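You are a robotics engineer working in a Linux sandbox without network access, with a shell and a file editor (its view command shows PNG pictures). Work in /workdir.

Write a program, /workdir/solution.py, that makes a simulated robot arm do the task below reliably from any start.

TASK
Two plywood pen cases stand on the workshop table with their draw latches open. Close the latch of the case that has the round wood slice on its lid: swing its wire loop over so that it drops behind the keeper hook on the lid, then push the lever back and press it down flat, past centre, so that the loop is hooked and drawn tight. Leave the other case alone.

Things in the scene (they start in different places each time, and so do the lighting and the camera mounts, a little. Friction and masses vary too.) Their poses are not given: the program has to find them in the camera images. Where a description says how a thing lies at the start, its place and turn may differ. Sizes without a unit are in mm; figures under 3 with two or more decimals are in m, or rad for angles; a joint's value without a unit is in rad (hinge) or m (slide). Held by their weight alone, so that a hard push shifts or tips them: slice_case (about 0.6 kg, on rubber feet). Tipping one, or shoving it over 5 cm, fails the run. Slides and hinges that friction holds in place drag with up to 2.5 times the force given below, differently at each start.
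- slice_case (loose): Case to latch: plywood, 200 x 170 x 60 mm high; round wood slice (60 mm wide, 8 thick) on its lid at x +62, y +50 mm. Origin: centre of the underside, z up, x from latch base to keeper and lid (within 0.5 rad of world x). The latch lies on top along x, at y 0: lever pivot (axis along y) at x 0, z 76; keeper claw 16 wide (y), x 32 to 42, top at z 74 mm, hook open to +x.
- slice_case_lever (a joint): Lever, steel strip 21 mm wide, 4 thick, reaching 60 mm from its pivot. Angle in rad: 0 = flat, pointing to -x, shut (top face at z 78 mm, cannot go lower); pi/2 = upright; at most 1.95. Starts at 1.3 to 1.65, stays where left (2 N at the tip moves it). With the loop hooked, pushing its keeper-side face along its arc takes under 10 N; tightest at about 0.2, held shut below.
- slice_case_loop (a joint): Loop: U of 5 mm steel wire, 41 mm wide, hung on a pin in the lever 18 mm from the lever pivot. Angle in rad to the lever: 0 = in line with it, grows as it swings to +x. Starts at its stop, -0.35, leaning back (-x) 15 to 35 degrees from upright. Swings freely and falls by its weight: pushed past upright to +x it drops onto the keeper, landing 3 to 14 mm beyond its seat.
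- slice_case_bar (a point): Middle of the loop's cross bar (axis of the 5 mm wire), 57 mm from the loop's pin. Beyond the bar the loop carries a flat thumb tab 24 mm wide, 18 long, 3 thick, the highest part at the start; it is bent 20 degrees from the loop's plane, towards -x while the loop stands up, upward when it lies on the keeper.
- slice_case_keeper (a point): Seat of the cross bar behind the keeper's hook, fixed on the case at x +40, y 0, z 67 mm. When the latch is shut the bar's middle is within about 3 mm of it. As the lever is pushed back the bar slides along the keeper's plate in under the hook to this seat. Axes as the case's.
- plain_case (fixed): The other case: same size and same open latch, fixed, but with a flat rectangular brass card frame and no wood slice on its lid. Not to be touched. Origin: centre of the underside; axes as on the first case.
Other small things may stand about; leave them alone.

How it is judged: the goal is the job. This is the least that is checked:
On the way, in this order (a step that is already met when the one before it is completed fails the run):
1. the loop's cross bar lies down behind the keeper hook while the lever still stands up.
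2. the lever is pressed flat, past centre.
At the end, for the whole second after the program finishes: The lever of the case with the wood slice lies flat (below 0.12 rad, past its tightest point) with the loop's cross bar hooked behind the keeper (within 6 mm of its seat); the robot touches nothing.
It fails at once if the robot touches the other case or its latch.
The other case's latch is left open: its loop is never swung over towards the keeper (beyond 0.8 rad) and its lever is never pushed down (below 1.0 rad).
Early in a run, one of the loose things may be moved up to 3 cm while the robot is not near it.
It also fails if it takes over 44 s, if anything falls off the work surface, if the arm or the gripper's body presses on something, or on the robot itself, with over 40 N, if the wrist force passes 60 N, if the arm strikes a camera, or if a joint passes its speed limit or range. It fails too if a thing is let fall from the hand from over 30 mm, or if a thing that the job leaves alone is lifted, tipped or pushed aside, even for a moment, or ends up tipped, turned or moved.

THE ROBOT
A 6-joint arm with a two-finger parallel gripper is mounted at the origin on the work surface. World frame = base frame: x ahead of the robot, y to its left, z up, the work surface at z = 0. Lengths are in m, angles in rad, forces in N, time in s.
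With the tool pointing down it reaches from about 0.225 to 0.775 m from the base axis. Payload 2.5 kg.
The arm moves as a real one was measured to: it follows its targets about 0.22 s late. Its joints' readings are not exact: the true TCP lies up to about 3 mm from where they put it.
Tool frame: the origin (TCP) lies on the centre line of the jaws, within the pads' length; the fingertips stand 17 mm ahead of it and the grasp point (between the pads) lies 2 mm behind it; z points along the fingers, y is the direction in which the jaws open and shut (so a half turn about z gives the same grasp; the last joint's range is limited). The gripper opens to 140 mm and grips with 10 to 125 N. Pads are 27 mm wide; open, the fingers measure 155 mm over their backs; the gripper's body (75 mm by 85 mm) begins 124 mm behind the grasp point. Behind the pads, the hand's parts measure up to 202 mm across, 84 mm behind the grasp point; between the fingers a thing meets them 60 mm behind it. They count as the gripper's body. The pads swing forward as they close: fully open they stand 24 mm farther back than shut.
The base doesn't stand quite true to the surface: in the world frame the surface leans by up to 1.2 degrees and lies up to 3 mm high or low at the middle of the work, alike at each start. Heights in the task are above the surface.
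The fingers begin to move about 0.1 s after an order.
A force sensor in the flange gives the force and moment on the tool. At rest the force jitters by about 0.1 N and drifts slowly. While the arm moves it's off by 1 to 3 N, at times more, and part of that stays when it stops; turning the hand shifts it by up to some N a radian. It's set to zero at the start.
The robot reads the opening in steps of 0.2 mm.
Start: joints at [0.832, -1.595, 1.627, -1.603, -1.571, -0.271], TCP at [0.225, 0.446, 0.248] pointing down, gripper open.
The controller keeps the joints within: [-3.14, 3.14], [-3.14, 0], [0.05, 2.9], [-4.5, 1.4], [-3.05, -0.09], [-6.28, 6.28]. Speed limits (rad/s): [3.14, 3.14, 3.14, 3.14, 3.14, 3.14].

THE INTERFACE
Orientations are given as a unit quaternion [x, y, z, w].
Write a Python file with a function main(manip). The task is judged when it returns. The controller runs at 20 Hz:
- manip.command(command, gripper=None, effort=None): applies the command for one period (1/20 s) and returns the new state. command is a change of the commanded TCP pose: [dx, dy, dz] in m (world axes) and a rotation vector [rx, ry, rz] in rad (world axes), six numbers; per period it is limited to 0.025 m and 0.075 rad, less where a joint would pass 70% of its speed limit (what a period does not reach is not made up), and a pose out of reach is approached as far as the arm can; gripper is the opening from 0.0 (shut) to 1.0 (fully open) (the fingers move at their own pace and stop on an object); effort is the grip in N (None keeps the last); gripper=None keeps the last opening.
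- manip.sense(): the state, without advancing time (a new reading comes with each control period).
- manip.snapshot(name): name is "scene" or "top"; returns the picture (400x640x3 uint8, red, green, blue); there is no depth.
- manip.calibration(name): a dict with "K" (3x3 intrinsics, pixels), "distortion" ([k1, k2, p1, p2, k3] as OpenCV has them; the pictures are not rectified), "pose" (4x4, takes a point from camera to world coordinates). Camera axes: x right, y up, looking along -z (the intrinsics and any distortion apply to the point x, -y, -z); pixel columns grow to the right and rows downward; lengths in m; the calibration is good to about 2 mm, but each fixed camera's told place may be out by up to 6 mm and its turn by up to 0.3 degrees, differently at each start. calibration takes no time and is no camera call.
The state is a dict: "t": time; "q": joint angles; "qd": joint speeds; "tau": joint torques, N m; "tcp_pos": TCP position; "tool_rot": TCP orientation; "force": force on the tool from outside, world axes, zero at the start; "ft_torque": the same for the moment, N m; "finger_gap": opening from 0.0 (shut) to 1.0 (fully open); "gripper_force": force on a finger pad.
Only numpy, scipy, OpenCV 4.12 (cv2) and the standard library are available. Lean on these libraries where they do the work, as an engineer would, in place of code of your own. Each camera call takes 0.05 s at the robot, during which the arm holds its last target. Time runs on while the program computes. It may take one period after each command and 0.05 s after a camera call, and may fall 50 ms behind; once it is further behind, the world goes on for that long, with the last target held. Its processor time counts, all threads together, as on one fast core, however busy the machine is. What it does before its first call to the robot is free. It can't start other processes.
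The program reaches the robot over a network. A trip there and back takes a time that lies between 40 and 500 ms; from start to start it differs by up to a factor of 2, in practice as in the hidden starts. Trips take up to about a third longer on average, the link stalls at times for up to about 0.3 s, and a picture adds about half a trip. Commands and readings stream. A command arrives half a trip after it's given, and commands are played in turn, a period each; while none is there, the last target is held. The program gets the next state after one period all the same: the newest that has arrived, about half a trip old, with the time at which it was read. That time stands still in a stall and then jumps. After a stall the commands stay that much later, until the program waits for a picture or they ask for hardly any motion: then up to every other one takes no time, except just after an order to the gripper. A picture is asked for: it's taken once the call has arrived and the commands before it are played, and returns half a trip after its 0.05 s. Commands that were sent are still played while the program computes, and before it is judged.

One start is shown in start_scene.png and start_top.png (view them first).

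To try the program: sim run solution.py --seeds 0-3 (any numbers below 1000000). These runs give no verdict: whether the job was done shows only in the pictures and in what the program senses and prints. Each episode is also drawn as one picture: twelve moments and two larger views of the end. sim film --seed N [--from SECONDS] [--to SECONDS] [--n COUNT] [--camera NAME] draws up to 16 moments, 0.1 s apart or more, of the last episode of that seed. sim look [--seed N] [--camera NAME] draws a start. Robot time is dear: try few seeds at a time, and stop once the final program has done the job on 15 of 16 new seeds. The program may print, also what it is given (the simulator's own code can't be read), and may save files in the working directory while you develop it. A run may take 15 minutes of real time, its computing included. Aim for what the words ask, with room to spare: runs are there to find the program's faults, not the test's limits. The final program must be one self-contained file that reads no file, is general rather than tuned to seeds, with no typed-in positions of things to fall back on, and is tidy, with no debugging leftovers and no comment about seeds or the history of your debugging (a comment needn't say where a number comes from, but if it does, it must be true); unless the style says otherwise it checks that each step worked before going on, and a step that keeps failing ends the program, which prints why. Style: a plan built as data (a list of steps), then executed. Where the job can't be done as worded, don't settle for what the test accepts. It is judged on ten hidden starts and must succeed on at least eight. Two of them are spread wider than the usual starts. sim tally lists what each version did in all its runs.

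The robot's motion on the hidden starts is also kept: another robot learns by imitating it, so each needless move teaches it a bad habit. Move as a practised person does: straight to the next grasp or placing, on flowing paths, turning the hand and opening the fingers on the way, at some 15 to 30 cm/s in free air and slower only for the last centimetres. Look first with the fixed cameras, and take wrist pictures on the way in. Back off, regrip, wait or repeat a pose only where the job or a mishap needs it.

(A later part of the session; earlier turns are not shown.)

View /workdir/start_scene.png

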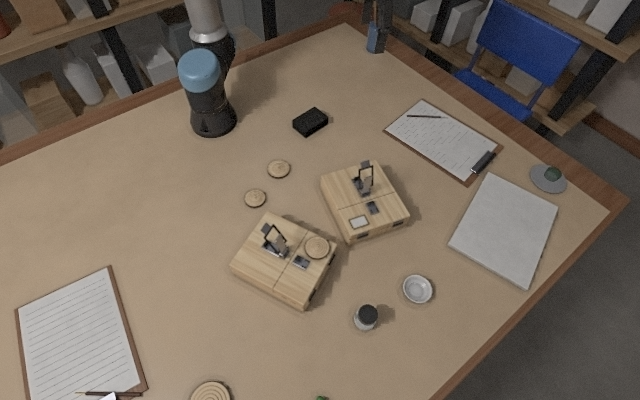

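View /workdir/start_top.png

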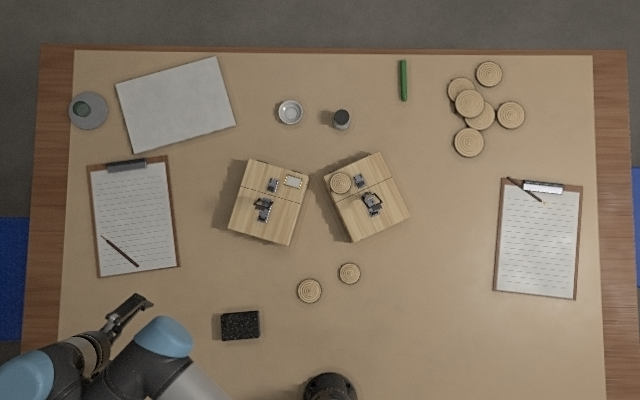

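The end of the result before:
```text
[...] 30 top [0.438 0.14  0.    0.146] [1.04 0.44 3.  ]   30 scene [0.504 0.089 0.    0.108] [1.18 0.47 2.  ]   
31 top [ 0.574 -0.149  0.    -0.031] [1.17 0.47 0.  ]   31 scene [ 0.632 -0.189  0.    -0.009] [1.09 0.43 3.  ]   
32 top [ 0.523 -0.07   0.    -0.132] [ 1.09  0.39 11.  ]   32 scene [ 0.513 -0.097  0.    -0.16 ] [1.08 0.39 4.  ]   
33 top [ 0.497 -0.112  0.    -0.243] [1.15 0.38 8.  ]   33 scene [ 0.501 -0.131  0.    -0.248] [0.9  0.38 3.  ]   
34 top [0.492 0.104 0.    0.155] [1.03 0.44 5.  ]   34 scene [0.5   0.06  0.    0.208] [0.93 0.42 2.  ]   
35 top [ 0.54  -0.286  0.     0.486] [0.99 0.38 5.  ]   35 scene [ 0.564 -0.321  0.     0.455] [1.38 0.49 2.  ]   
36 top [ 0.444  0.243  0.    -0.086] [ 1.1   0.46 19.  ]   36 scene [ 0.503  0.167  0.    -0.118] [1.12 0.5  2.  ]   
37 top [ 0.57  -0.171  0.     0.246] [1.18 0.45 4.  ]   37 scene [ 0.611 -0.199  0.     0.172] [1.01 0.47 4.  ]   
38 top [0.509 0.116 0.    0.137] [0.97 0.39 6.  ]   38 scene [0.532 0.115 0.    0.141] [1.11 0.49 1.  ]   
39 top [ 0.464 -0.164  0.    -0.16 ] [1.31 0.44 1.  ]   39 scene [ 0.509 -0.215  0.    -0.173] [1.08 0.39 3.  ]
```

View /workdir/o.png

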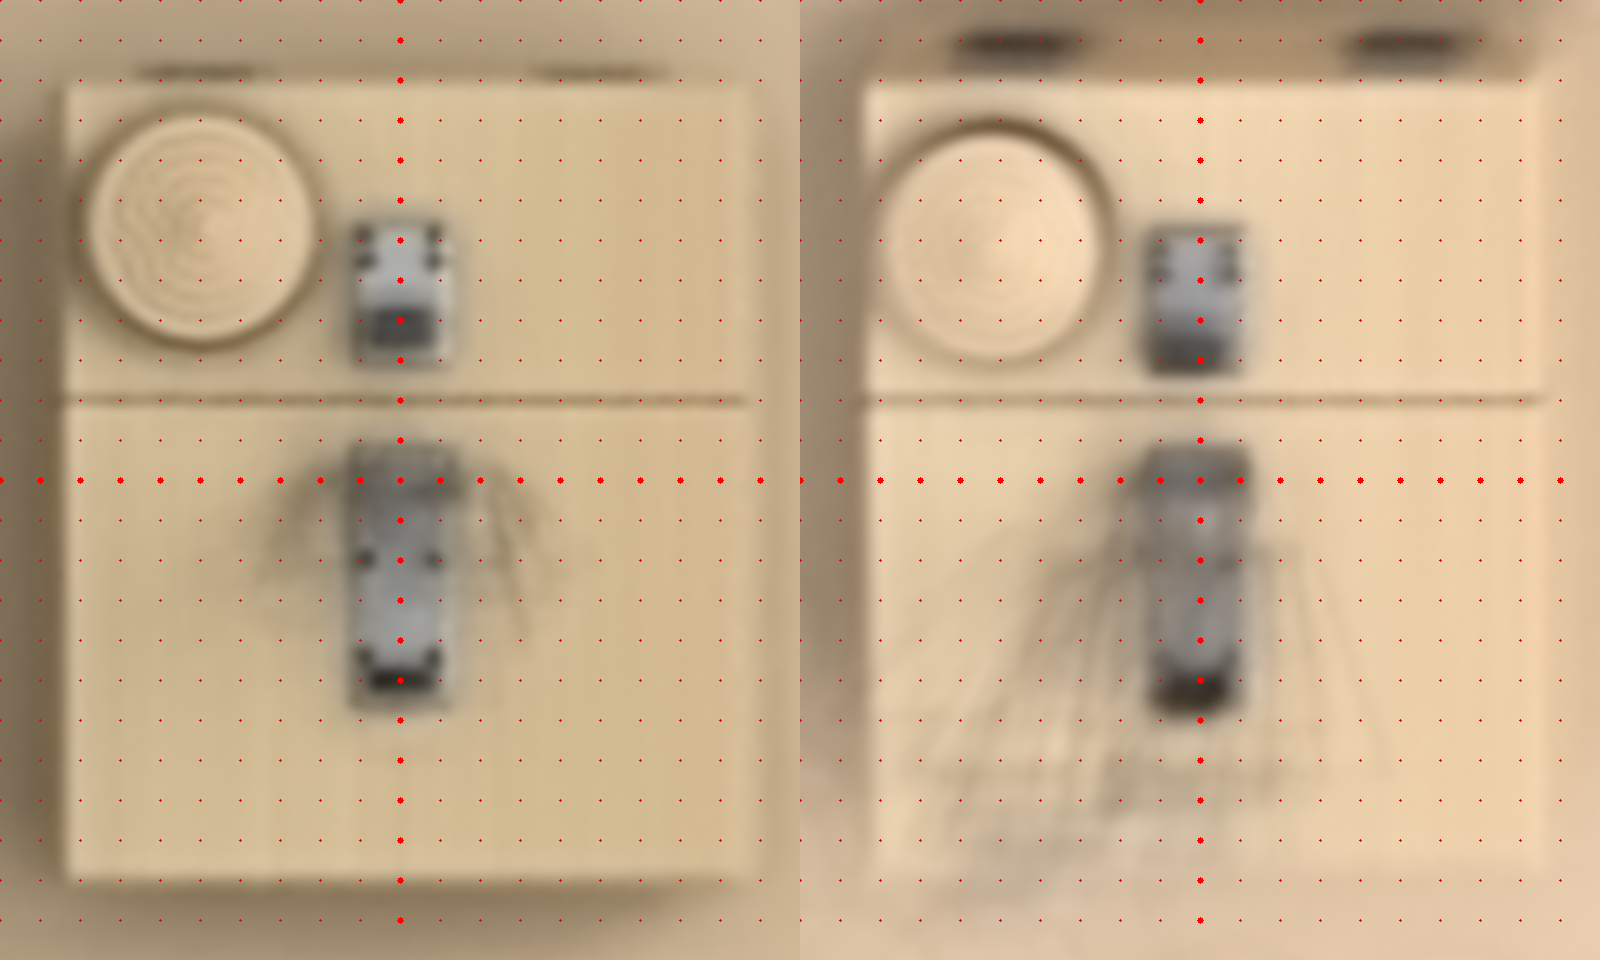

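```bash
cd /workdir; cat > solution.py <<'E'
"""Close the draw latch of the pen case that has the wood slice on its lid.

The shut fingers serve as one fingertip: they sweep the wire loop over onto the keeper, dip behind
the lever, and push it back along its arc until it is felt to lie flat.

Points on the case are in mm, in the case's frame; points in the world are in m.
A case pose is (x, y, yaw) on the work surface.
"""
from typing import Callable, NamedTuple

import cv2
import numpy as np
from scipy import interpolate, ndimage, optimize
from scipy.spatial.transform import Rotation

MM = 1e-3
PERIOD = 0.05

# Height of the work surface in the world: z = SURFACE . (1, x, y).
SURFACE = np.array([0.0, 0.0, 0.0])

# The case and its latch (mm, rad). Angles are measured from -x, over the top, towards +x.
SLICE = np.array([62.0, 50.0, 67.0])
SEAM_X = 20.0
PIVOT = np.array([0.0, 0.0, 76.0])
SEAT = np.array([40.0, 0.0, 67.0])
LEVER_LENGTH, LEVER_THICKNESS, PIN_RADIUS = 60.0, 4.0, 18.0
LOOP_LENGTH, LOOP_HALF_WIDTH, LOOP_STOP = 57.0, 18.0, -0.35
TAB_LENGTH, TAB_BEND = 18.0, -0.35

# The shut hand.
TIP_AHEAD = 17 * MM
FINGER_HALF = 7.5  # mm from the centre line to the back of a finger
GRIP = 30.0

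# Motion (m/s, m/s^2).
FREE, NEAR, SWEEP, PUSH = 0.28, 0.15, 0.10, 0.06
ACCELERATION = 0.7

MIN_MATCH = 0.65
TRIES = 3


class StepFailed(Exception):
    """A step did not have its intended effect."""


# ---------------------------------------------------------------- geometry

def to_world(pose, points):
    """World positions of points on the case; poses (..., 3) broadcast against points (..., 3)."""
    x0, y0, yaw = np.moveaxis(np.asarray(pose, float), -1, 0)
    px, py, pz = np.moveaxis(np.asarray(points, float) * MM, -1, 0)
    x = x0 + px * np.cos(yaw) - py * np.sin(yaw)
    y = y0 + px * np.sin(yaw) + py * np.cos(yaw)
    return np.stack([x, y, pz + SURFACE[0] + SURFACE[1] * x + SURFACE[2] * y], -1)


def along(angle):
    """Unit vector along a latch part that stands at this angle."""
    return np.stack([-np.cos(angle), np.zeros_like(angle), np.sin(angle)], -1)


class Latch(NamedTuple):
    """Angles of the lever and of the loop, both to the case; numbers or arrays of one shape."""
    lever: float
    loop: float

    @property
    def pin(self):
        return PIVOT + PIN_RADIUS * along(self.lever)

    @property
    def bar(self):
        return self.pin + LOOP_LENGTH * along(self.loop)

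    @property
    def tab_tip(self):
        return self.bar + TAB_LENGTH * along(self.loop + TAB_BEND)


def grid(xs, ys, zs):
    return np.stack(np.meshgrid(xs, ys, zs, indexing="ij"), -1).reshape(-1, 3).astype(float)


def slice_ring(radius, z):
    turn = np.linspace(0, 2 * np.pi, 40, endpoint=False)
    return np.c_[SLICE[0] + radius * np.cos(turn), SLICE[1] + radius * np.sin(turn), np.full(40, z)]


# ---------------------------------------------------------------- seeing

# What the slice case looks like, as (feature, weight, points); a negative weight means "not here".
SEAM_YS = np.r_[-80:-24:5, 25:81:5]
CASE_MARKS = [
    ("line", 1.0, slice_ring(29, 67)),  # bark of the slice
    ("line", -0.5, slice_ring(23, 68)),
    ("line", -0.5, slice_ring(36, 62)),
    ("line", 1.5, grid(SEAM_X, SEAM_YS, 60)),  # seam of the lid
    ("line", -1.5, grid([SEAM_X - 6, SEAM_X + 6], SEAM_YS, 60)),
    ("grey", 0.5, grid(range(34, 61, 6), [-9, -3, 3, 9], 64)),  # keeper plate
    ("grey", -0.5, grid(range(34, 61, 6), [-21, -18, 18, 21], 62)),
    ("grey", 0.3, grid(range(-44, 1, 8), [-9, -3, 3, 9], 64)),  # base plate
    ("grey", -0.5, grid([62, 68, 74], [-60, -50, -40, 40, 50, 60], 62)),  # no card on the lid
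]


class View:
    """One picture, reduced to maps of thin dark lines and of grey (not wooden) things."""

    def __init__(self, image, calibration):
        self.calibration = calibration
        red, green, blue = cv2.split(image.astype(np.float32))
        warmth = (red - blue) / (red + blue + 40)
        light = np.log((red + green + blue) / 3 + 10)
        lines = cv2.morphologyEx(light, cv2.MORPH_BLACKHAT, np.ones((5, 5), np.uint8))
        self.maps = {
            "grey": np.clip(1 - warmth / np.median(warmth[120:300:3, 200:440:3]), 0, 1),
            "line": cv2.GaussianBlur(np.tanh(2 * lines), (0, 0), 0.6),
        }

    def project(self, points):
        pose, k = np.asarray(self.calibration["pose"]), np.asarray(self.calibration["K"])
        k1, k2, p1, p2, k3 = self.calibration["distortion"]
        camera = (points - pose[:3, 3]) @ pose[:3, :3]
        x, y = -camera[..., 0] / camera[..., 2], camera[..., 1] / camera[..., 2]
        r2 = x * x + y * y
        gain = 1 + r2 * (k1 + r2 * (k2 + r2 * k3)) + 2 * (p1 * y + p2 * x)
        return k[0, 0] * (x * gain + p2 * r2) + k[0, 2], k[1, 1] * (y * gain + p1 * r2) + k[1, 2]

    def sample(self, feature, points):
        column, row = self.project(points)
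        return ndimage.map_coordinates(self.maps[feature], [row, column], order=1)

    def match(self, pose, marks):
        """How well the picture shows the marks at each of the given case poses."""
        pose = np.asarray(pose)[..., None, :]
        return sum(weight * self.sample(feature, to_world(pose, points)).mean(-1)
                   for feature, weight, points in marks)

    def find_case(self, near=None):
        """Pose of the slice case, sought all over the table or around an earlier pose."""
        if near is None:
            centre, reach, yaws = (0.57, 0.0), (0.33, 0.52), np.arange(-0.9, 0.91, 0.06)
        else:
            centre, reach = to_world(near, SLICE), (0.11, 0.11)
            yaws = near[2] + np.arange(-0.36, 0.37, 0.06)
        xs, ys = (np.arange(c - r, c + r, 2 * MM) for c, r in zip(centre, reach))
        plane = to_world((0, 0, 0), grid(xs / MM, ys / MM, SLICE[2]))
        lines = np.minimum(self.sample("line", plane), 0.3).reshape(len(xs), len(ys))

        # Every dark ring may be the slice: try the whole case about each, at every yaw.
        ring = np.exp(-0.5 * ((2 * np.hypot(*np.mgrid[-20:21, -20:21]) - 29) / 2.5) ** 2)
        rings = cv2.filter2D(lines, -1, ring - ring.mean())
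        peaks = np.flatnonzero(rings == ndimage.maximum_filter(rings, 11))
        peaks = peaks[np.argsort(-rings.flat[peaks])[:30 if near is None else 5]]
        turns = grid(0, 0, yaws)
        poses = ((plane[peaks, None] - to_world(turns, SLICE)) * [1, 1, 0] + turns).reshape(-1, 3)
        rough = poses[np.argmax(self.match(poses, CASE_MARKS))]

        unit = np.array([1.5 * MM, 1.5 * MM, 0.02])
        fit = optimize.minimize(
            lambda step: -self.match(rough + step * unit, CASE_MARKS), np.zeros(3), method="Nelder-Mead",
            options={"initial_simplex": np.eye(4, 3, -1), "xatol": 0.15, "fatol": 0.003})
        print("DBG match", -fit.fun, rough + fit.x * unit)
        if -fit.fun < MIN_MATCH:
            raise StepFailed(f"the case with the wood slice is not to be seen (match {-fit.fun:.2f})")
        return rough + fit.x * unit

    def read_latch(self, pose):
        """The lever and loop angles that best explain the wire and its thumb tab in the picture."""
        levers, swings, _ = grid(np.arange(0, 1.96, 0.05), np.arange(LOOP_STOP, 3.4, 0.05), 0).T
        possible = Latch(levers, levers + swings).bar[:, 2] > SEAT[2] - 4
        possible &= levers + swings < 4.0
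        latch = Latch(levers[possible, None], (levers + swings)[possible, None])
        side = np.array([0, LOOP_HALF_WIDTH, 0])
        leg = latch.pin + (latch.bar - latch.pin) * np.linspace(0.1, 1, 9)[:, None]
        wire = np.concatenate([leg + side, leg - side, latch.bar + grid(0, range(-15, 16, 6), 0)], 1)
        tab = np.concatenate([latch.bar + share * (latch.tab_tip - latch.bar) + grid(0, [-7, 0, 7], 0)
                              for share in (0.45, 0.75)], 1)
        scores = self.match(pose, [("line", 1.0, wire), ("grey", 0.3, tab)])
        best = np.argmax(scores)
        print("DBG latch", scores[best], latch.lever[best, 0], latch.loop[best, 0], latch.bar[best, 0])
        return Latch(latch.lever[best, 0], latch.loop[best, 0])


# ---------------------------------------------------------------- moving

class Arm:
    """Streams smooth fingertip paths, with the hand pointing down and the fingers shut."""

    def __init__(self, manip):
        self.manip = manip
        self.state = manip.sense()
        self.target = self.tip
        jaws = Rotation.from_quat(self.state["tool_rot"]).apply([0, 1, 0])
        self.yaw = np.arctan2(jaws[1], jaws[0])
        self.force_zero = np.zeros(3)

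    @property
    def tip(self):
        return np.asarray(self.state["tcp_pos"]) - [0, 0, TIP_AHEAD]

    @property
    def force(self):
        return np.asarray(self.state["force"]) - self.force_zero

    def tare(self):
        self.force_zero = np.array(self.manip.sense()["force"])

    def send(self, target, turn=0.0):
        self.state = self.manip.command([*(target - self.target), 0, 0, turn], gripper=0.0, effort=GRIP)
        self.target = target
        self.yaw += turn

    def follow(self, points, speeds, yaw, max_force=25.0):
        """Flow through the points from rest to rest, turning the jaws' axis to yaw on the way."""
        points = np.vstack([self.target, points])
        knots = np.r_[0, np.cumsum(np.linalg.norm(np.diff(points, axis=0), axis=1) + 1e-6)]
        path = interpolate.PchipInterpolator(knots, points)
        s = np.linspace(0, knots[-1], 200)
        limit = np.asarray(speeds)[np.searchsorted(knots[1:-1], s)]
        limit[[0, -1]] = 0
        speed = np.sqrt((limit ** 2 + 2 * ACCELERATION * abs(s[:, None] - s)).min(1))
        times = np.r_[0, np.cumsum(2 * np.diff(s) / (speed[1:] + speed[:-1]))]
        travelled = np.interp(np.linspace(0, times[-1], int(times[-1] / PERIOD) + 2), times, s)
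        turn = (yaw - self.yaw + np.pi / 2) % np.pi - np.pi / 2
        for target, share in zip(path(travelled[1:]), np.diff(travelled) / knots[-1]):
            self.send(target, turn * share)
            if np.linalg.norm(self.force) > max_force:
                raise StepFailed(f"the fingers met {np.linalg.norm(self.force):.0f} N on the way")

    def settle(self, tolerance, timeout=1.5):
        for _ in range(int(timeout / PERIOD)):
            if np.linalg.norm(self.tip - self.target) < tolerance:
                return
            self.send(self.target)
E
cat > exp_tail.py <<'E'

def main(manip):
    arm=Arm(manip)
    look=lambda n: View(manip.snapshot(n),manip.calibration(n))
    top=look('top').find_case(); v=look('scene'); sc=v.find_case(top); L=v.read_latch(sc)
    bias=(top-sc)/2; pose=sc+bias
    def go(wp): arm.follow(to_world(pose,[p for p,_ in wp]),[s for _,s in wp],pose[2])
    t=L.tab_tip
    go([((t[0]-40,0,190),FREE)])
    v=look('scene'); sc=v.find_case(sc); L=v.read_latch(sc); pose=sc+bias
    t=L.tab_tip; off=np.array([-FINGER_HALF-1.5,0,-14])
    wp=[(t+off+[-16,0,0],NEAR)]+[(Latch(L.lever,a).tab_tip+off,SWEEP) for a in np.linspace(L.loop,1.7,4)]
    lt=PIVOT+60*along(L.lever); xb=max(lt[0]+2+FINGER_HALF+14,L.pin[0]+16)
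    go(wp+[((xb,0,152),SWEEP)])
    for i in range(6): arm.send(arm.target)
    v=look('scene'); sc=v.find_case(sc); L2=v.read_latch(sc); pose=sc+bias
    arm.tare()
    def on(a,r): return PIVOT+r*along(a)+2*along(a+np.pi/2)+[FINGER_HALF,0,0]
    wp=[(on(L.lever,51)+[12,0,0],SWEEP)]+[(on(a,r),PUSH) for a,r in zip(np.linspace(L.lever,.25,7),np.linspace(50,50,7))]
    go(wp)
    for i in range(130):
        arm.send(arm.target-[0,0,.0002])
        if arm.force[2]>14: break
    arm.follow([arm.target+[0,0,.06]],[NEAR],pose[2],100)
    arm.settle(.01)
    v=look('scene'); sc=v.find_case(sc); L2=v.read_latch(sc)
E
cat > log_tail.py <<'E'

_main=main
def main(manip):
    import pickle
    np.set_printoptions(precision=4,suppress=True)
    class P:
        log=[];pics=[];cmd=np.array(manip.sense()['tcp_pos'])
        def sense(s): return manip.sense()
        def calibration(s,n): return manip.calibration(n)
        def snapshot(s,n):
            im=manip.snapshot(n); s.pics.append((n,manip.sense()['t'],im,manip.calibration(n),len(s.log))); return im
        def command(s,c,**k):
            st=manip.command(c,**k); s.cmd=s.cmd+c[:3]; s.log.append((s.cmd,st)); return st
    p=P()
    try: _main(p)
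    finally:
        name='data/r_%d.pkl'%int(abs(manip.calibration('top')['pose'][0][3])*1e7); print(name)
        pickle.dump(dict(log=p.log,pics=p.pics),open(name,'wb'))
E
cat solution.py exp_tail.py log_tail.py > dev.py; sim run dev.py --seeds 0-1; python3 -c "import matplotlib"
```

```text
seed 0: ran (11.52 s, 0.12 s of it while the program computed)
  peaks (forces smoothed over 0.04 s; joint_speed as a share of its limit): {'wrist_N': 24.17, 'joint_speed': 0.16}
  printed:
    DBG match 1.1875132322311401 [ 0.601   0.2125 -0.4855]
    DBG match 0.9523823261260986 [ 0.5908  0.2146 -0.4858]
    DBG latch 0.8363122 1.55 1.3 [-15.6217   0.     148.9189]
    DBG match 0.9533387422561646 [ 0.5908  0.2146 -0.4858]
    DBG latch 0.83029807 1.55 1.3 [-15.6217   0.     148.9189]
    DBG match 0.96866375207901 [ 0.5936  0.1976 -0.4875]
    DBG latch 0.5796165 1.55 2.05 [ 25.9068   0.     144.5758]
    DBG match 0.9955826997756958 [ 0.5928  0.1986 -0.4893]
    DBG latch 0.8409582 0.1 3.249999999999999 [38.7553  0.     71.6299]
    data/r_4114183.pkl
seed 1: ran (13.07 s, 0.16 s of it while the program computed)
  peaks (forces smoothed over 0.04 s; joint_speed as a share of its limit): {'wrist_N': 27.62, 'joint_speed': 0.42}
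  printed:
    DBG match 1.1958459615707397 [ 0.4278 -0.1456  0.4481]
    DBG match 1.2486145496368408 [ 0.4354 -0.1557  0.4465]
    DBG latch 1.0139025 1.3 1.0 [-35.6122   0.     141.3079]
    DBG match 1.2612440586090088 [ 0.4584 -0.1657  0.4488]
    DBG latch 1.0226359 1.3 1.0 [-35.6122   0.     141.3079]
    DBG match 1.2384358644485474 [ 0.4582 -0.1656  0.4483]
    DBG latch 0.641657 1.35 2.1999999999999997 [ 29.6024   0.     139.6473]
    DBG match 1.3035664558410645 [ 0.4579 -0.1652  0.4447]
    DBG latch 0.9178878 0.05 3.249999999999999 [38.6879  0.     70.7325]
    data/r_3937941.pkl
seed 0 drawn, picture: /workdir/pics/film_6_0.png
seed 1 drawn, picture: /workdir/pics/film_6_1.png
2 run
Traceback (most recent call last):
  File "<string>", line 1, in <module>
    import matplotlib
ModuleNotFoundError: No module named 'matplotlib'
```

```bash
cd /workdir; cat > show.py <<'E'
import sys,pickle,builtins
import solution as S
from solution import *
S.print=lambda *a:None
np.set_printoptions(precision=1,suppress=True,linewidth=150)
rows=[]
for f in [a for a in sys.argv[1:] if a!='-v']:
    d=pickle.load(open(f,'rb')); row=[];ps=[]
    for n,t,im,cal,k in d['pics']:
        v=View(im,cal)
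        try: p=v.find_case()
        except StepFailed: pass
        ps.append(p)
        u=v.project(to_world(p,(0,0,90)))
        c=cv2.resize(cv2.getRectSubPix(im,(90,90),(float(u[0]),float(u[1]))),None,fx=4,fy=4,interpolation=cv2.INTER_CUBIC)[...,::-1].copy()
        cv2.putText(c,'%.2f'%t,(5,20),0,.6,(0,255,255));row.append(c)
    rows.append(row)
    if '-v' in sys.argv:
        p=ps[3]+(ps[0]-ps[1])/2; R=Rotation.from_euler('z',p[2]).inv(); o=to_world(p,(0,0,0))+[0,0,.017]
        for i,(c,s) in enumerate(d['log']):
            if i>=d['pics'][2][4]-4 and i%2==0: print(i,'%.2f'%s['t'],R.apply(c-o)*1e3,R.apply(s['tcp_pos']-o)*1e3,R.apply(s['force']),'%.3f'%s['finger_gap'])
n=max(map(len,rows))
cv2.imwrite('o.png',np.vstack([np.hstack(r+[0*r[0]]*(n-len(r))) for r in rows]))
E
python3 show.py -v data/r_4114183.pkl data/r_3937941.pkl
```

View /workdir/o.png

View /workdir/pics/film_6_0.png

```text
32 2.19 [-80.   13.9 190.4] [-145.5   20.7  197.9] [-0.4 -0.2 -0.2] 0.000
34 2.29 [-76.6  13.6 190. ] [-121.5   18.4  195.2] [ 0.2  0.7 -0.1] 0.000
36 2.64 [-76.5  13.6 184.7] [-80.4  14.  190.4] [ 0.3  0.3 -0.4] 0.000
38 2.74 [-74.8  13.6 170.6] [-78.2  13.8 190.1] [-0.3  0.1 -0.7] 0.000
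40 2.83 [-69.5  13.6 155.6] [-77.2  13.7 189.2] [-0.2  0.2  0.5] 0.000
42 2.94 [-62.6  13.6 149.6] [-76.2  13.8 183.6] [0.2 0.9 1.1] 0.000
44 3.04 [-54.3  13.7 149.6] [-74.1  13.8 173.1] [-0.5  0.6  0.8] 0.000
46 3.14 [-43.8  13.7 149.8] [-70.   13.7 162.1] [-0.2 -0.5 -0.5] 0.000
48 3.24 [-34.5  13.7 152.7] [-64.3  13.7 155.3] [-0.4 -0.  -0.2] 0.000
50 3.34 [-24.8  13.8 153.9] [-56.4  13.7 152.1] [-0.4 -0.4 -0.7] 0.000
52 3.43 [-15.1  13.8 154.1] [-48.3  13.8 151.5] [-0.8 -0.1 -0.3] 0.000
54 3.54 [ -5.4  13.8 153.8] [-38.2  13.9 152.4] [-0.5  0.1 -0.8] -0.000
56 3.63 [  4.3  13.8 152.9] [-29.4  13.9 153.3] [-0.5 -0.5 -1.2] -0.000
58 3.74 [ 10.9  13.9 152.1] [-19.   13.9 153.7] [-0.9 -0.3 -0.3] -0.000
60 3.84 [ 11.8  13.9 152. ] [ -9.3  14.  153.6] [-0.4  0.   0.1] -0.000
62 3.93 [ 11.8  13.9 152. ] [ -1.   13.9 153.1] [-1.   0.2 -0.7] -0.000
64 4.04 [ 11.8  13.9 152. ] [  6.   13.9 152.5] [-0.1  0.4 -0. ] -0.000
66 4.38 [ 12.3  13.  150.8] [ 11.5  13.9 152. ] [-0.3 -0.  -0.7] -0.000
68 4.48 [ 16.1   7.3 142.5] [ 11.6  13.9 152. ] [-0.4  0.2 -0.6] -0.000
70 4.58 [ 19.3   2.2 133. ] [ 11.8  13.8 151.9] [-0.5  0.4 -0.4] -0.000
72 4.67 [ 20.4   0.3 127.7] [ 12.9  12.3 149.8] [-0.7  0.5  0.2] -0.000
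74 4.78 [ 18.6   0.2 126.6] [ 15.5   8.4 143.5] [-0.4 -0.3 -0.1] -0.000
76 4.88 [ 11.5   0.2 126.2] [ 17.8   4.6 136.5] [ 0.2 -0.1 -0. ] -0.000
78 4.98 [  5.2   0.2 125.8] [ 18.9   2.2 131.4] [ 0.5 -0.  -0.3] -0.000
80 5.08 [ -0.6   0.2 125.3] [ 17.3   1.1 128.7] [ 0.8 -0.4 -0.3] -0.000
82 5.17 [ -6.3   0.2 124.2] [ 13.1   0.5 127.2] [ 2.1 -0.9  0.8] -0.000
84 5.28 [-11.8   0.1 122.1] [  8.4   0.4 126.8] [ 3.8 -0.1  2.9] -0.000
86 5.38 [-17.1   0.1 119.6] [  2.8   0.4 126.1] [3.  0.6 3.7] -0.000
88 5.48 [-22.    0.1 116.4] [ -3.3   0.3 124.9] [ 2.8 -0.1  3.9] -0.000
90 5.58 [-26.5   0.1 112.7] [ -8.4   0.3 123.3] [2.1 0.1 4.2] -0.000
92 5.67 [-30.6   0.1 108.5] [-13.8   0.3 121. ] [2.6 0.2 4. ] -0.000
94 5.78 [-34.1   0.1 103.8] [-19.3   0.3 117.8] [2.6 0.  2.8] -0.000
96 5.88 [-37.    0.1  98.8] [-23.9   0.3 114.2] [3.7 0.2 2. ] -0.000
98 5.98 [-39.4   0.1  93.4] [-28.    0.3 110.2] [3.2 0.9 2.3] -0.000
100 6.08 [-40.5   0.1  90.3] [-31.6   0.3 105.9] [3.3 1.  1.8] -0.000
102 6.18 [-40.5   0.1  89.9] [-34.7   0.3 101.1] [3.8 0.3 3. ] -0.000
104 6.28 [-40.5   0.1  89.5] [-37.2   0.2  96.4] [3.  0.3 2.1] -0.000
106 6.38 [-40.5   0.1  89.1] [-38.6   0.2  93.2] [3.7 0.5 2.4] -0.000
108 6.47 [-40.5   0.1  88.7] [-39.3   0.2  91.6] [3.1 0.8 2.7] -0.000
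110 6.58 [-40.5   0.1  88.3] [-39.6   0.2  90.6] [3.2 0.4 2.3] -0.000
112 6.68 [-40.5   0.1  87.9] [-39.8   0.2  89.9] [3.3 0.8 2.4] -0.000
114 6.78 [-40.5   0.1  87.5] [-39.8   0.2  89.4] [2.4 0.6 2.4] -0.000
116 6.88 [-40.5   0.1  87.1] [-39.9   0.2  88.9] [2.2 0.8 2.3] -0.000
118 6.98 [-40.5   0.1  86.7] [-40.    0.2  88.5] [1.8 0.7 2.6] -0.000
120 7.08 [-40.5   0.1  86.3] [-40.    0.2  88.1] [1.9 0.6 2.2] -0.000
122 7.18 [-40.5   0.1  85.9] [-40.    0.2  87.6] [1.1 0.7 2.7] -0.000
124 7.28 [-40.5   0.1  85.5] [-40.1   0.2  87.2] [1.4 0.9 2.5] -0.000
126 7.38 [-40.5   0.1  85.1] [-40.1   0.2  86.8] [1.5 0.4 2.5] -0.000
128 7.48 [-40.5   0.1  84.7] [-40.2   0.2  86.4] [1.3 0.7 2.2] -0.000
130 7.58 [-40.5   0.1  84.3] [-40.2   0.2  86. ] [1.  0.9 2.4] -0.000
132 7.68 [-40.5   0.1  83.9] [-40.2   0.2  85.6] [0.7 0.7 2.5] -0.000
134 7.78 [-40.5   0.1  83.5] [-40.3   0.3  85.2] [0.6 1.1 2.3] -0.000
136 7.88 [-40.5   0.1  83.1] [-40.3   0.2  84.8] [0.5 1.2 2.3] -0.000
138 7.97 [-40.5   0.1  82.7] [-40.3   0.3  84.4] [0.2 0.6 2.3] -0.000
140 8.08 [-40.5   0.1  82.3] [-40.3   0.3  84. ] [0.3 1.1 2.5] -0.000
142 8.18 [-40.5   0.1  81.9] [-40.4   0.3  83.6] [-0.   1.   2.6] 0.000
144 8.28 [-40.5   0.1  81.5] [-40.4   0.3  83.2] [-0.1  0.8  2.6] 0.000
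146 8.38 [-40.5   0.1  81.1] [-40.4   0.3  82.7] [-0.7  0.5  2.9] 0.000
148 8.48 [-40.5   0.1  80.7] [-40.4   0.3  82.3] [-0.4  0.5  2.9] 0.000
150 8.58 [-40.5   0.1  80.3] [-40.4   0.3  81.9] [-0.7  0.8  2.7] 0.000
152 8.68 [-40.5   0.1  79.9] [-40.4   0.3  81.5] [-0.9  0.3  2.9] 0.000
154 8.78 [-40.5   0.1  79.5] [-40.4   0.3  81.3] [-2.2 -0.6  7.8] 0.000
156 8.88 [-40.5   0.1  79.1] [-40.4   0.3  81.2] [-3.7 -1.9 11.5] 0.000
158 8.97 [-40.5   0.1  78.7] [-40.3   0.4  81.1] [-4.6 -3.2 15.2] 0.000
160 9.07 [-40.5   0.1  81.8] [-40.3   0.4  80.9] [-6.2 -4.3 19.1] 0.000
162 9.18 [-40.5   0.1  91.2] [-40.3   0.4  80.8] [-7.8 -5.4 23.2] 0.000
164 9.28 [-40.5   0.1 105.2] [-40.3   0.4  81. ] [-5.3 -3.6 15.1] 0.000
166 9.38 [-40.5   0.1 119.3] [-40.5   0.1  82.8] [ 0.1  0.3 -1.3] 0.000
168 9.45 [-40.5   0.1 131.7] [-40.6   0.   86.8] [-0.1  0.1 -0.9] 0.000
170 9.57 [-40.5   0.1 137.9] [-40.4   0.1  99.6] [-0.1  0.1 -0.8] 0.000
172 9.68 [-40.5   0.1 138.7] [-40.2   0.3 112.7] [ 0.6 -0.1 -0.3] 0.000
174 9.78 [-40.5   0.1 138.7] [-40.2   0.3 123.3] [-0.1 -0.2 -0.2] 0.000
176 9.88 [-40.5   0.1 138.7] [-40.2   0.3 131.1] [-0.1 -0.5 -0. ] 0.000
52 3.19 [-105.3   22.3  190.2] [-86.5  87.7 194.9] [ 4.7  2.5 -1. ] 0.000
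54 3.29 [-106.1   19.   190. ] [-92.9  64.2 193.3] [ 5.1  3.2 -0.6] 0.000
56 3.64 [-105.4   18.   185.2] [-104.9   23.   190.2] [ 5.   3.1 -0.8] 0.000
58 3.74 [-102.3   15.1  172. ] [-105.6   20.7  190.1] [ 5.1  4.  -0.3] 0.000
60 3.84 [-96.1  10.8 156.1] [-105.8   19.5  189.4] [4.6 4.4 0.1] 0.000
62 3.94 [-88.2   6.4 144.8] [-105.1   18.   185.2] [4.2 3.9 0.5] 0.000
64 4.04 [-79.2   1.9 138.9] [-102.6   15.5  175.9] [4.5 4.5 0.5] 0.000
66 4.14 [-71.3  -1.  138.2] [-98.   12.1 163.8] [4.8 4.3 0.5] 0.000
68 4.24 [-60.9  -0.3 138.2] [-91.5   8.2 152.8] [ 4.5  3.7 -0.3] 0.000
70 4.34 [-52.2  -0.2 141.2] [-83.9   4.3 145.2] [ 4.1  3.7 -0.5] 0.000
72 4.44 [-43.9  -0.2 147.1] [-75.6   1.6 141.3] [4.1 3.  0. ] 0.000
74 4.54 [-34.8  -0.2 150.6] [-66.5   0.4 139.9] [ 4.6  3.5 -0.3] 0.000
76 4.64 [-25.3  -0.2 152.5] [-57.8  -0.  141.5] [3.7 3.2 1.2] -0.000
78 4.75 [-15.6  -0.2 153.3] [-48.2  -0.3 145.2] [4.4 3.7 0.9] -0.000
80 4.84 [ -5.8  -0.2 153.4] [-39.9  -0.4 148.3] [4.5 3.4 0.5] -0.000
82 4.94 [  3.9  -0.2 152.8] [-30.6  -0.4 150.7] [4.6 3.2 0.3] -0.000
84 5.04 [ 10.5  -0.2 152.1] [-21.1  -0.4 152.2] [4.1 4.2 0.5] -0.000
86 5.14 [ 11.3  -0.2 152. ] [-11.5  -0.4 152.9] [4.9 3.3 0.6] -0.000
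88 5.24 [ 11.3  -0.2 152. ] [ -2.2  -0.4 152.8] [ 4.8  4.3 -0.5] -0.000
90 5.34 [ 11.3  -0.2 152. ] [  4.7  -0.3 152.4] [4.5 3.5 0. ] -0.000
92 5.70 [ 11.3  -0.2 150.7] [ 11.   -0.2 152. ] [4.1 3.6 0. ] -0.000
94 5.80 [ 11.   -0.2 140.9] [ 11.2  -0.2 152. ] [4.1 3.6 0.2] -0.000
96 5.90 [  9.8  -0.1 130.3] [ 11.3  -0.2 151.9] [4.  3.8 0.5] -0.000
98 6.01 [  7.9  -0.  125.7] [ 11.3  -0.3 149.4] [4.2 3.8 0.9] -0.000
100 6.10 [  3.4   0.  125.2] [ 11.   -0.3 143.5] [4.7 4.1 0.4] -0.000
102 6.20 [ -3.5   0.  124.8] [ 10.1  -0.2 135.7] [4.5 4.5 0.2] -0.000
104 6.30 [ -9.2  -0.  123.2] [  8.2  -0.  130.2] [ 5.   3.8 -0.5] -0.000
106 6.40 [-14.6  -0.  120.9] [  4.5   0.  127.3] [5.  4.1 0.5] -0.000
108 6.50 [-19.6  -0.  118. ] [ -0.6  -0.  125.7] [ 5.3  2.9 -0. ] -0.000
110 6.60 [-24.4  -0.  114.6] [ -5.8  -0.1 124.1] [7.9 4.2 2.7] -0.000
112 6.70 [-28.6  -0.  110.6] [-11.1  -0.2 122.2] [5.4 4.2 4.7] -0.000
114 6.80 [-32.4  -0.  106.2] [-16.3  -0.2 119.7] [6.2 4.8 3.8] -0.000
116 6.90 [-35.7  -0.  101.3] [-21.2  -0.2 116.5] [5.5 4.3 4.1] -0.000
118 7.00 [-38.3  -0.   96.1] [-25.7  -0.2 112.9] [5.3 4.  4.6] -0.000
120 7.10 [-40.2  -0.   91.1] [-29.8  -0.3 108.7] [4.6 4.3 4.4] -0.000
122 7.20 [-40.5  -0.   90.1] [-33.3  -0.3 104.1] [4.9 4.  4.1] -0.000
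124 7.30 [-40.5  -0.   89.7] [-36.2  -0.3  99.2] [5.1 3.4 3.3] -0.000
126 7.41 [-40.5  -0.   89.3] [-38.4  -0.2  94.6] [6.3 2.7 3.1] -0.000
128 7.50 [-40.5  -0.   88.9] [-39.2  -0.3  92.4] [7.3 3.  2.8] -0.000
130 7.60 [-40.5  -0.   88.5] [-39.7  -0.3  91. ] [7.7 2.8 2.3] -0.000
132 7.70 [-40.5  -0.   88.1] [-39.9  -0.3  90.2] [7.8 2.2 2.4] -0.000
134 7.80 [-40.5  -0.   87.7] [-40.1  -0.3  89.6] [7.3 2.5 3.2] -0.000
136 7.90 [-40.5  -0.   87.3] [-40.1  -0.3  89.1] [7.  2.4 2.7] -0.000
138 8.00 [-40.5  -0.   86.9] [-40.2  -0.3  88.6] [6.8 2.3 3.2] -0.000
140 8.10 [-40.5  -0.   86.5] [-40.2  -0.3  88.2] [6.2 2.3 3.2] -0.000
142 8.20 [-40.5  -0.   86.1] [-40.3  -0.3  87.8] [6.2 2.6 3. ] -0.000
144 8.30 [-40.5  -0.   85.7] [-40.3  -0.3  87.4] [5.3 2.5 3.3] -0.000
146 8.40 [-40.5  -0.   85.3] [-40.4  -0.3  87. ] [5.1 2.5 3.3] -0.000
148 8.50 [-40.5  -0.   84.9] [-40.4  -0.3  86.6] [4.9 2.5 3.3] -0.000
150 8.60 [-40.5  -0.   84.5] [-40.5  -0.3  86.2] [4.2 3.  3. ] 0.000
152 8.70 [-40.5  -0.   84.1] [-40.5  -0.3  85.8] [3.7 2.8 3.1] 0.000
154 8.80 [-40.5  -0.   83.7] [-40.5  -0.3  85.4] [3.5 2.9 2.9] 0.000
156 8.90 [-40.5  -0.   83.3] [-40.6  -0.3  85. ] [3.2 2.8 3.5] 0.000
158 9.00 [-40.5  -0.   82.9] [-40.6  -0.3  84.5] [2.9 2.8 3.1] 0.000
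160 9.10 [-40.5  -0.   82.5] [-40.6  -0.3  84.1] [2.6 2.6 2.9] 0.000
162 9.20 [-40.5  -0.   82.1] [-40.7  -0.3  83.7] [2.6 2.5 3.1] 0.000
164 9.30 [-40.5  -0.   81.7] [-40.7  -0.3  83.3] [2.8 2.9 3.1] 0.000
166 9.40 [-40.5  -0.   81.3] [-40.7  -0.3  82.9] [2.3 2.9 2.7] 0.000
168 9.50 [-40.5  -0.   80.9] [-40.7  -0.3  82.5] [2.6 2.8 2.7] 0.000
170 9.60 [-40.5  -0.   80.5] [-40.7  -0.3  82.1] [2.6 2.9 3. ] 0.000
172 9.70 [-40.5  -0.   80.1] [-40.7  -0.3  81.7] [2.4 2.9 3.1] 0.000
174 9.80 [-40.5  -0.   79.7] [-40.7  -0.3  81.3] [2.  3.  3.2] 0.000
176 9.90 [-40.5  -0.   79.3] [-40.7  -0.2  80.9] [2.  3.  2.7] 0.000
178 10.00 [-40.5  -0.   78.9] [-40.7  -0.2  80.5] [2.1 3.  2.4] 0.000
180 10.10 [-40.5  -0.   78.5] [-40.7  -0.2  80.1] [2.1 3.  2.4] 0.000
182 10.20 [-40.5  -0.   78.1] [-40.7  -0.2  79.7] [2.9 2.6 3. ] 0.000
184 10.30 [-40.5  -0.   77.7] [-40.6  -0.3  79.3] [2.6 3.3 4.9] -0.000
186 10.40 [-40.5  -0.   77.3] [-40.6  -0.3  79.1] [ 1.6  5.7 10.6] -0.000
188 10.50 [-40.5  -0.   76.9] [-40.6  -0.4  79. ] [ 0.5  7.6 16. ] -0.000
190 10.60 [-40.5  -0.   80. ] [-40.5  -0.4  78.8] [-0.3  9.4 20.9] -0.000
192 10.71 [-40.5  -0.   89.4] [-40.5  -0.5  78.6] [-1.5 11.5 26.3] -0.000
194 10.80 [-40.5  -0.  103.4] [-40.5  -0.4  78.7] [-0.6  9.4 18.9] -0.000
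196 10.90 [-40.5  -0.  117.5] [-40.5   0.   80.5] [ 5.1  3.6 -0.5] -0.000
198 11.00 [-40.5  -0.  129.9] [-40.5   0.1  87.2] [ 4.6  3.  -0.9] -0.000
200 11.10 [-40.5  -0.  136.1] [-40.4  -0.1  97.8] [ 4.3  3.7 -0.7] -0.000
202 11.20 [-40.5  -0.  136.9] [-40.4  -0.3 110.2] [4.3 3.6 0.1] -0.000
204 11.30 [-40.5  -0.  136.9] [-40.3  -0.4 121.7] [4.8 3.9 0. ] -0.000
206 11.40 [-40.5  -0.  136.9] [-40.3  -0.3 129.7] [4.9 3.3 0.1] -0.000
```

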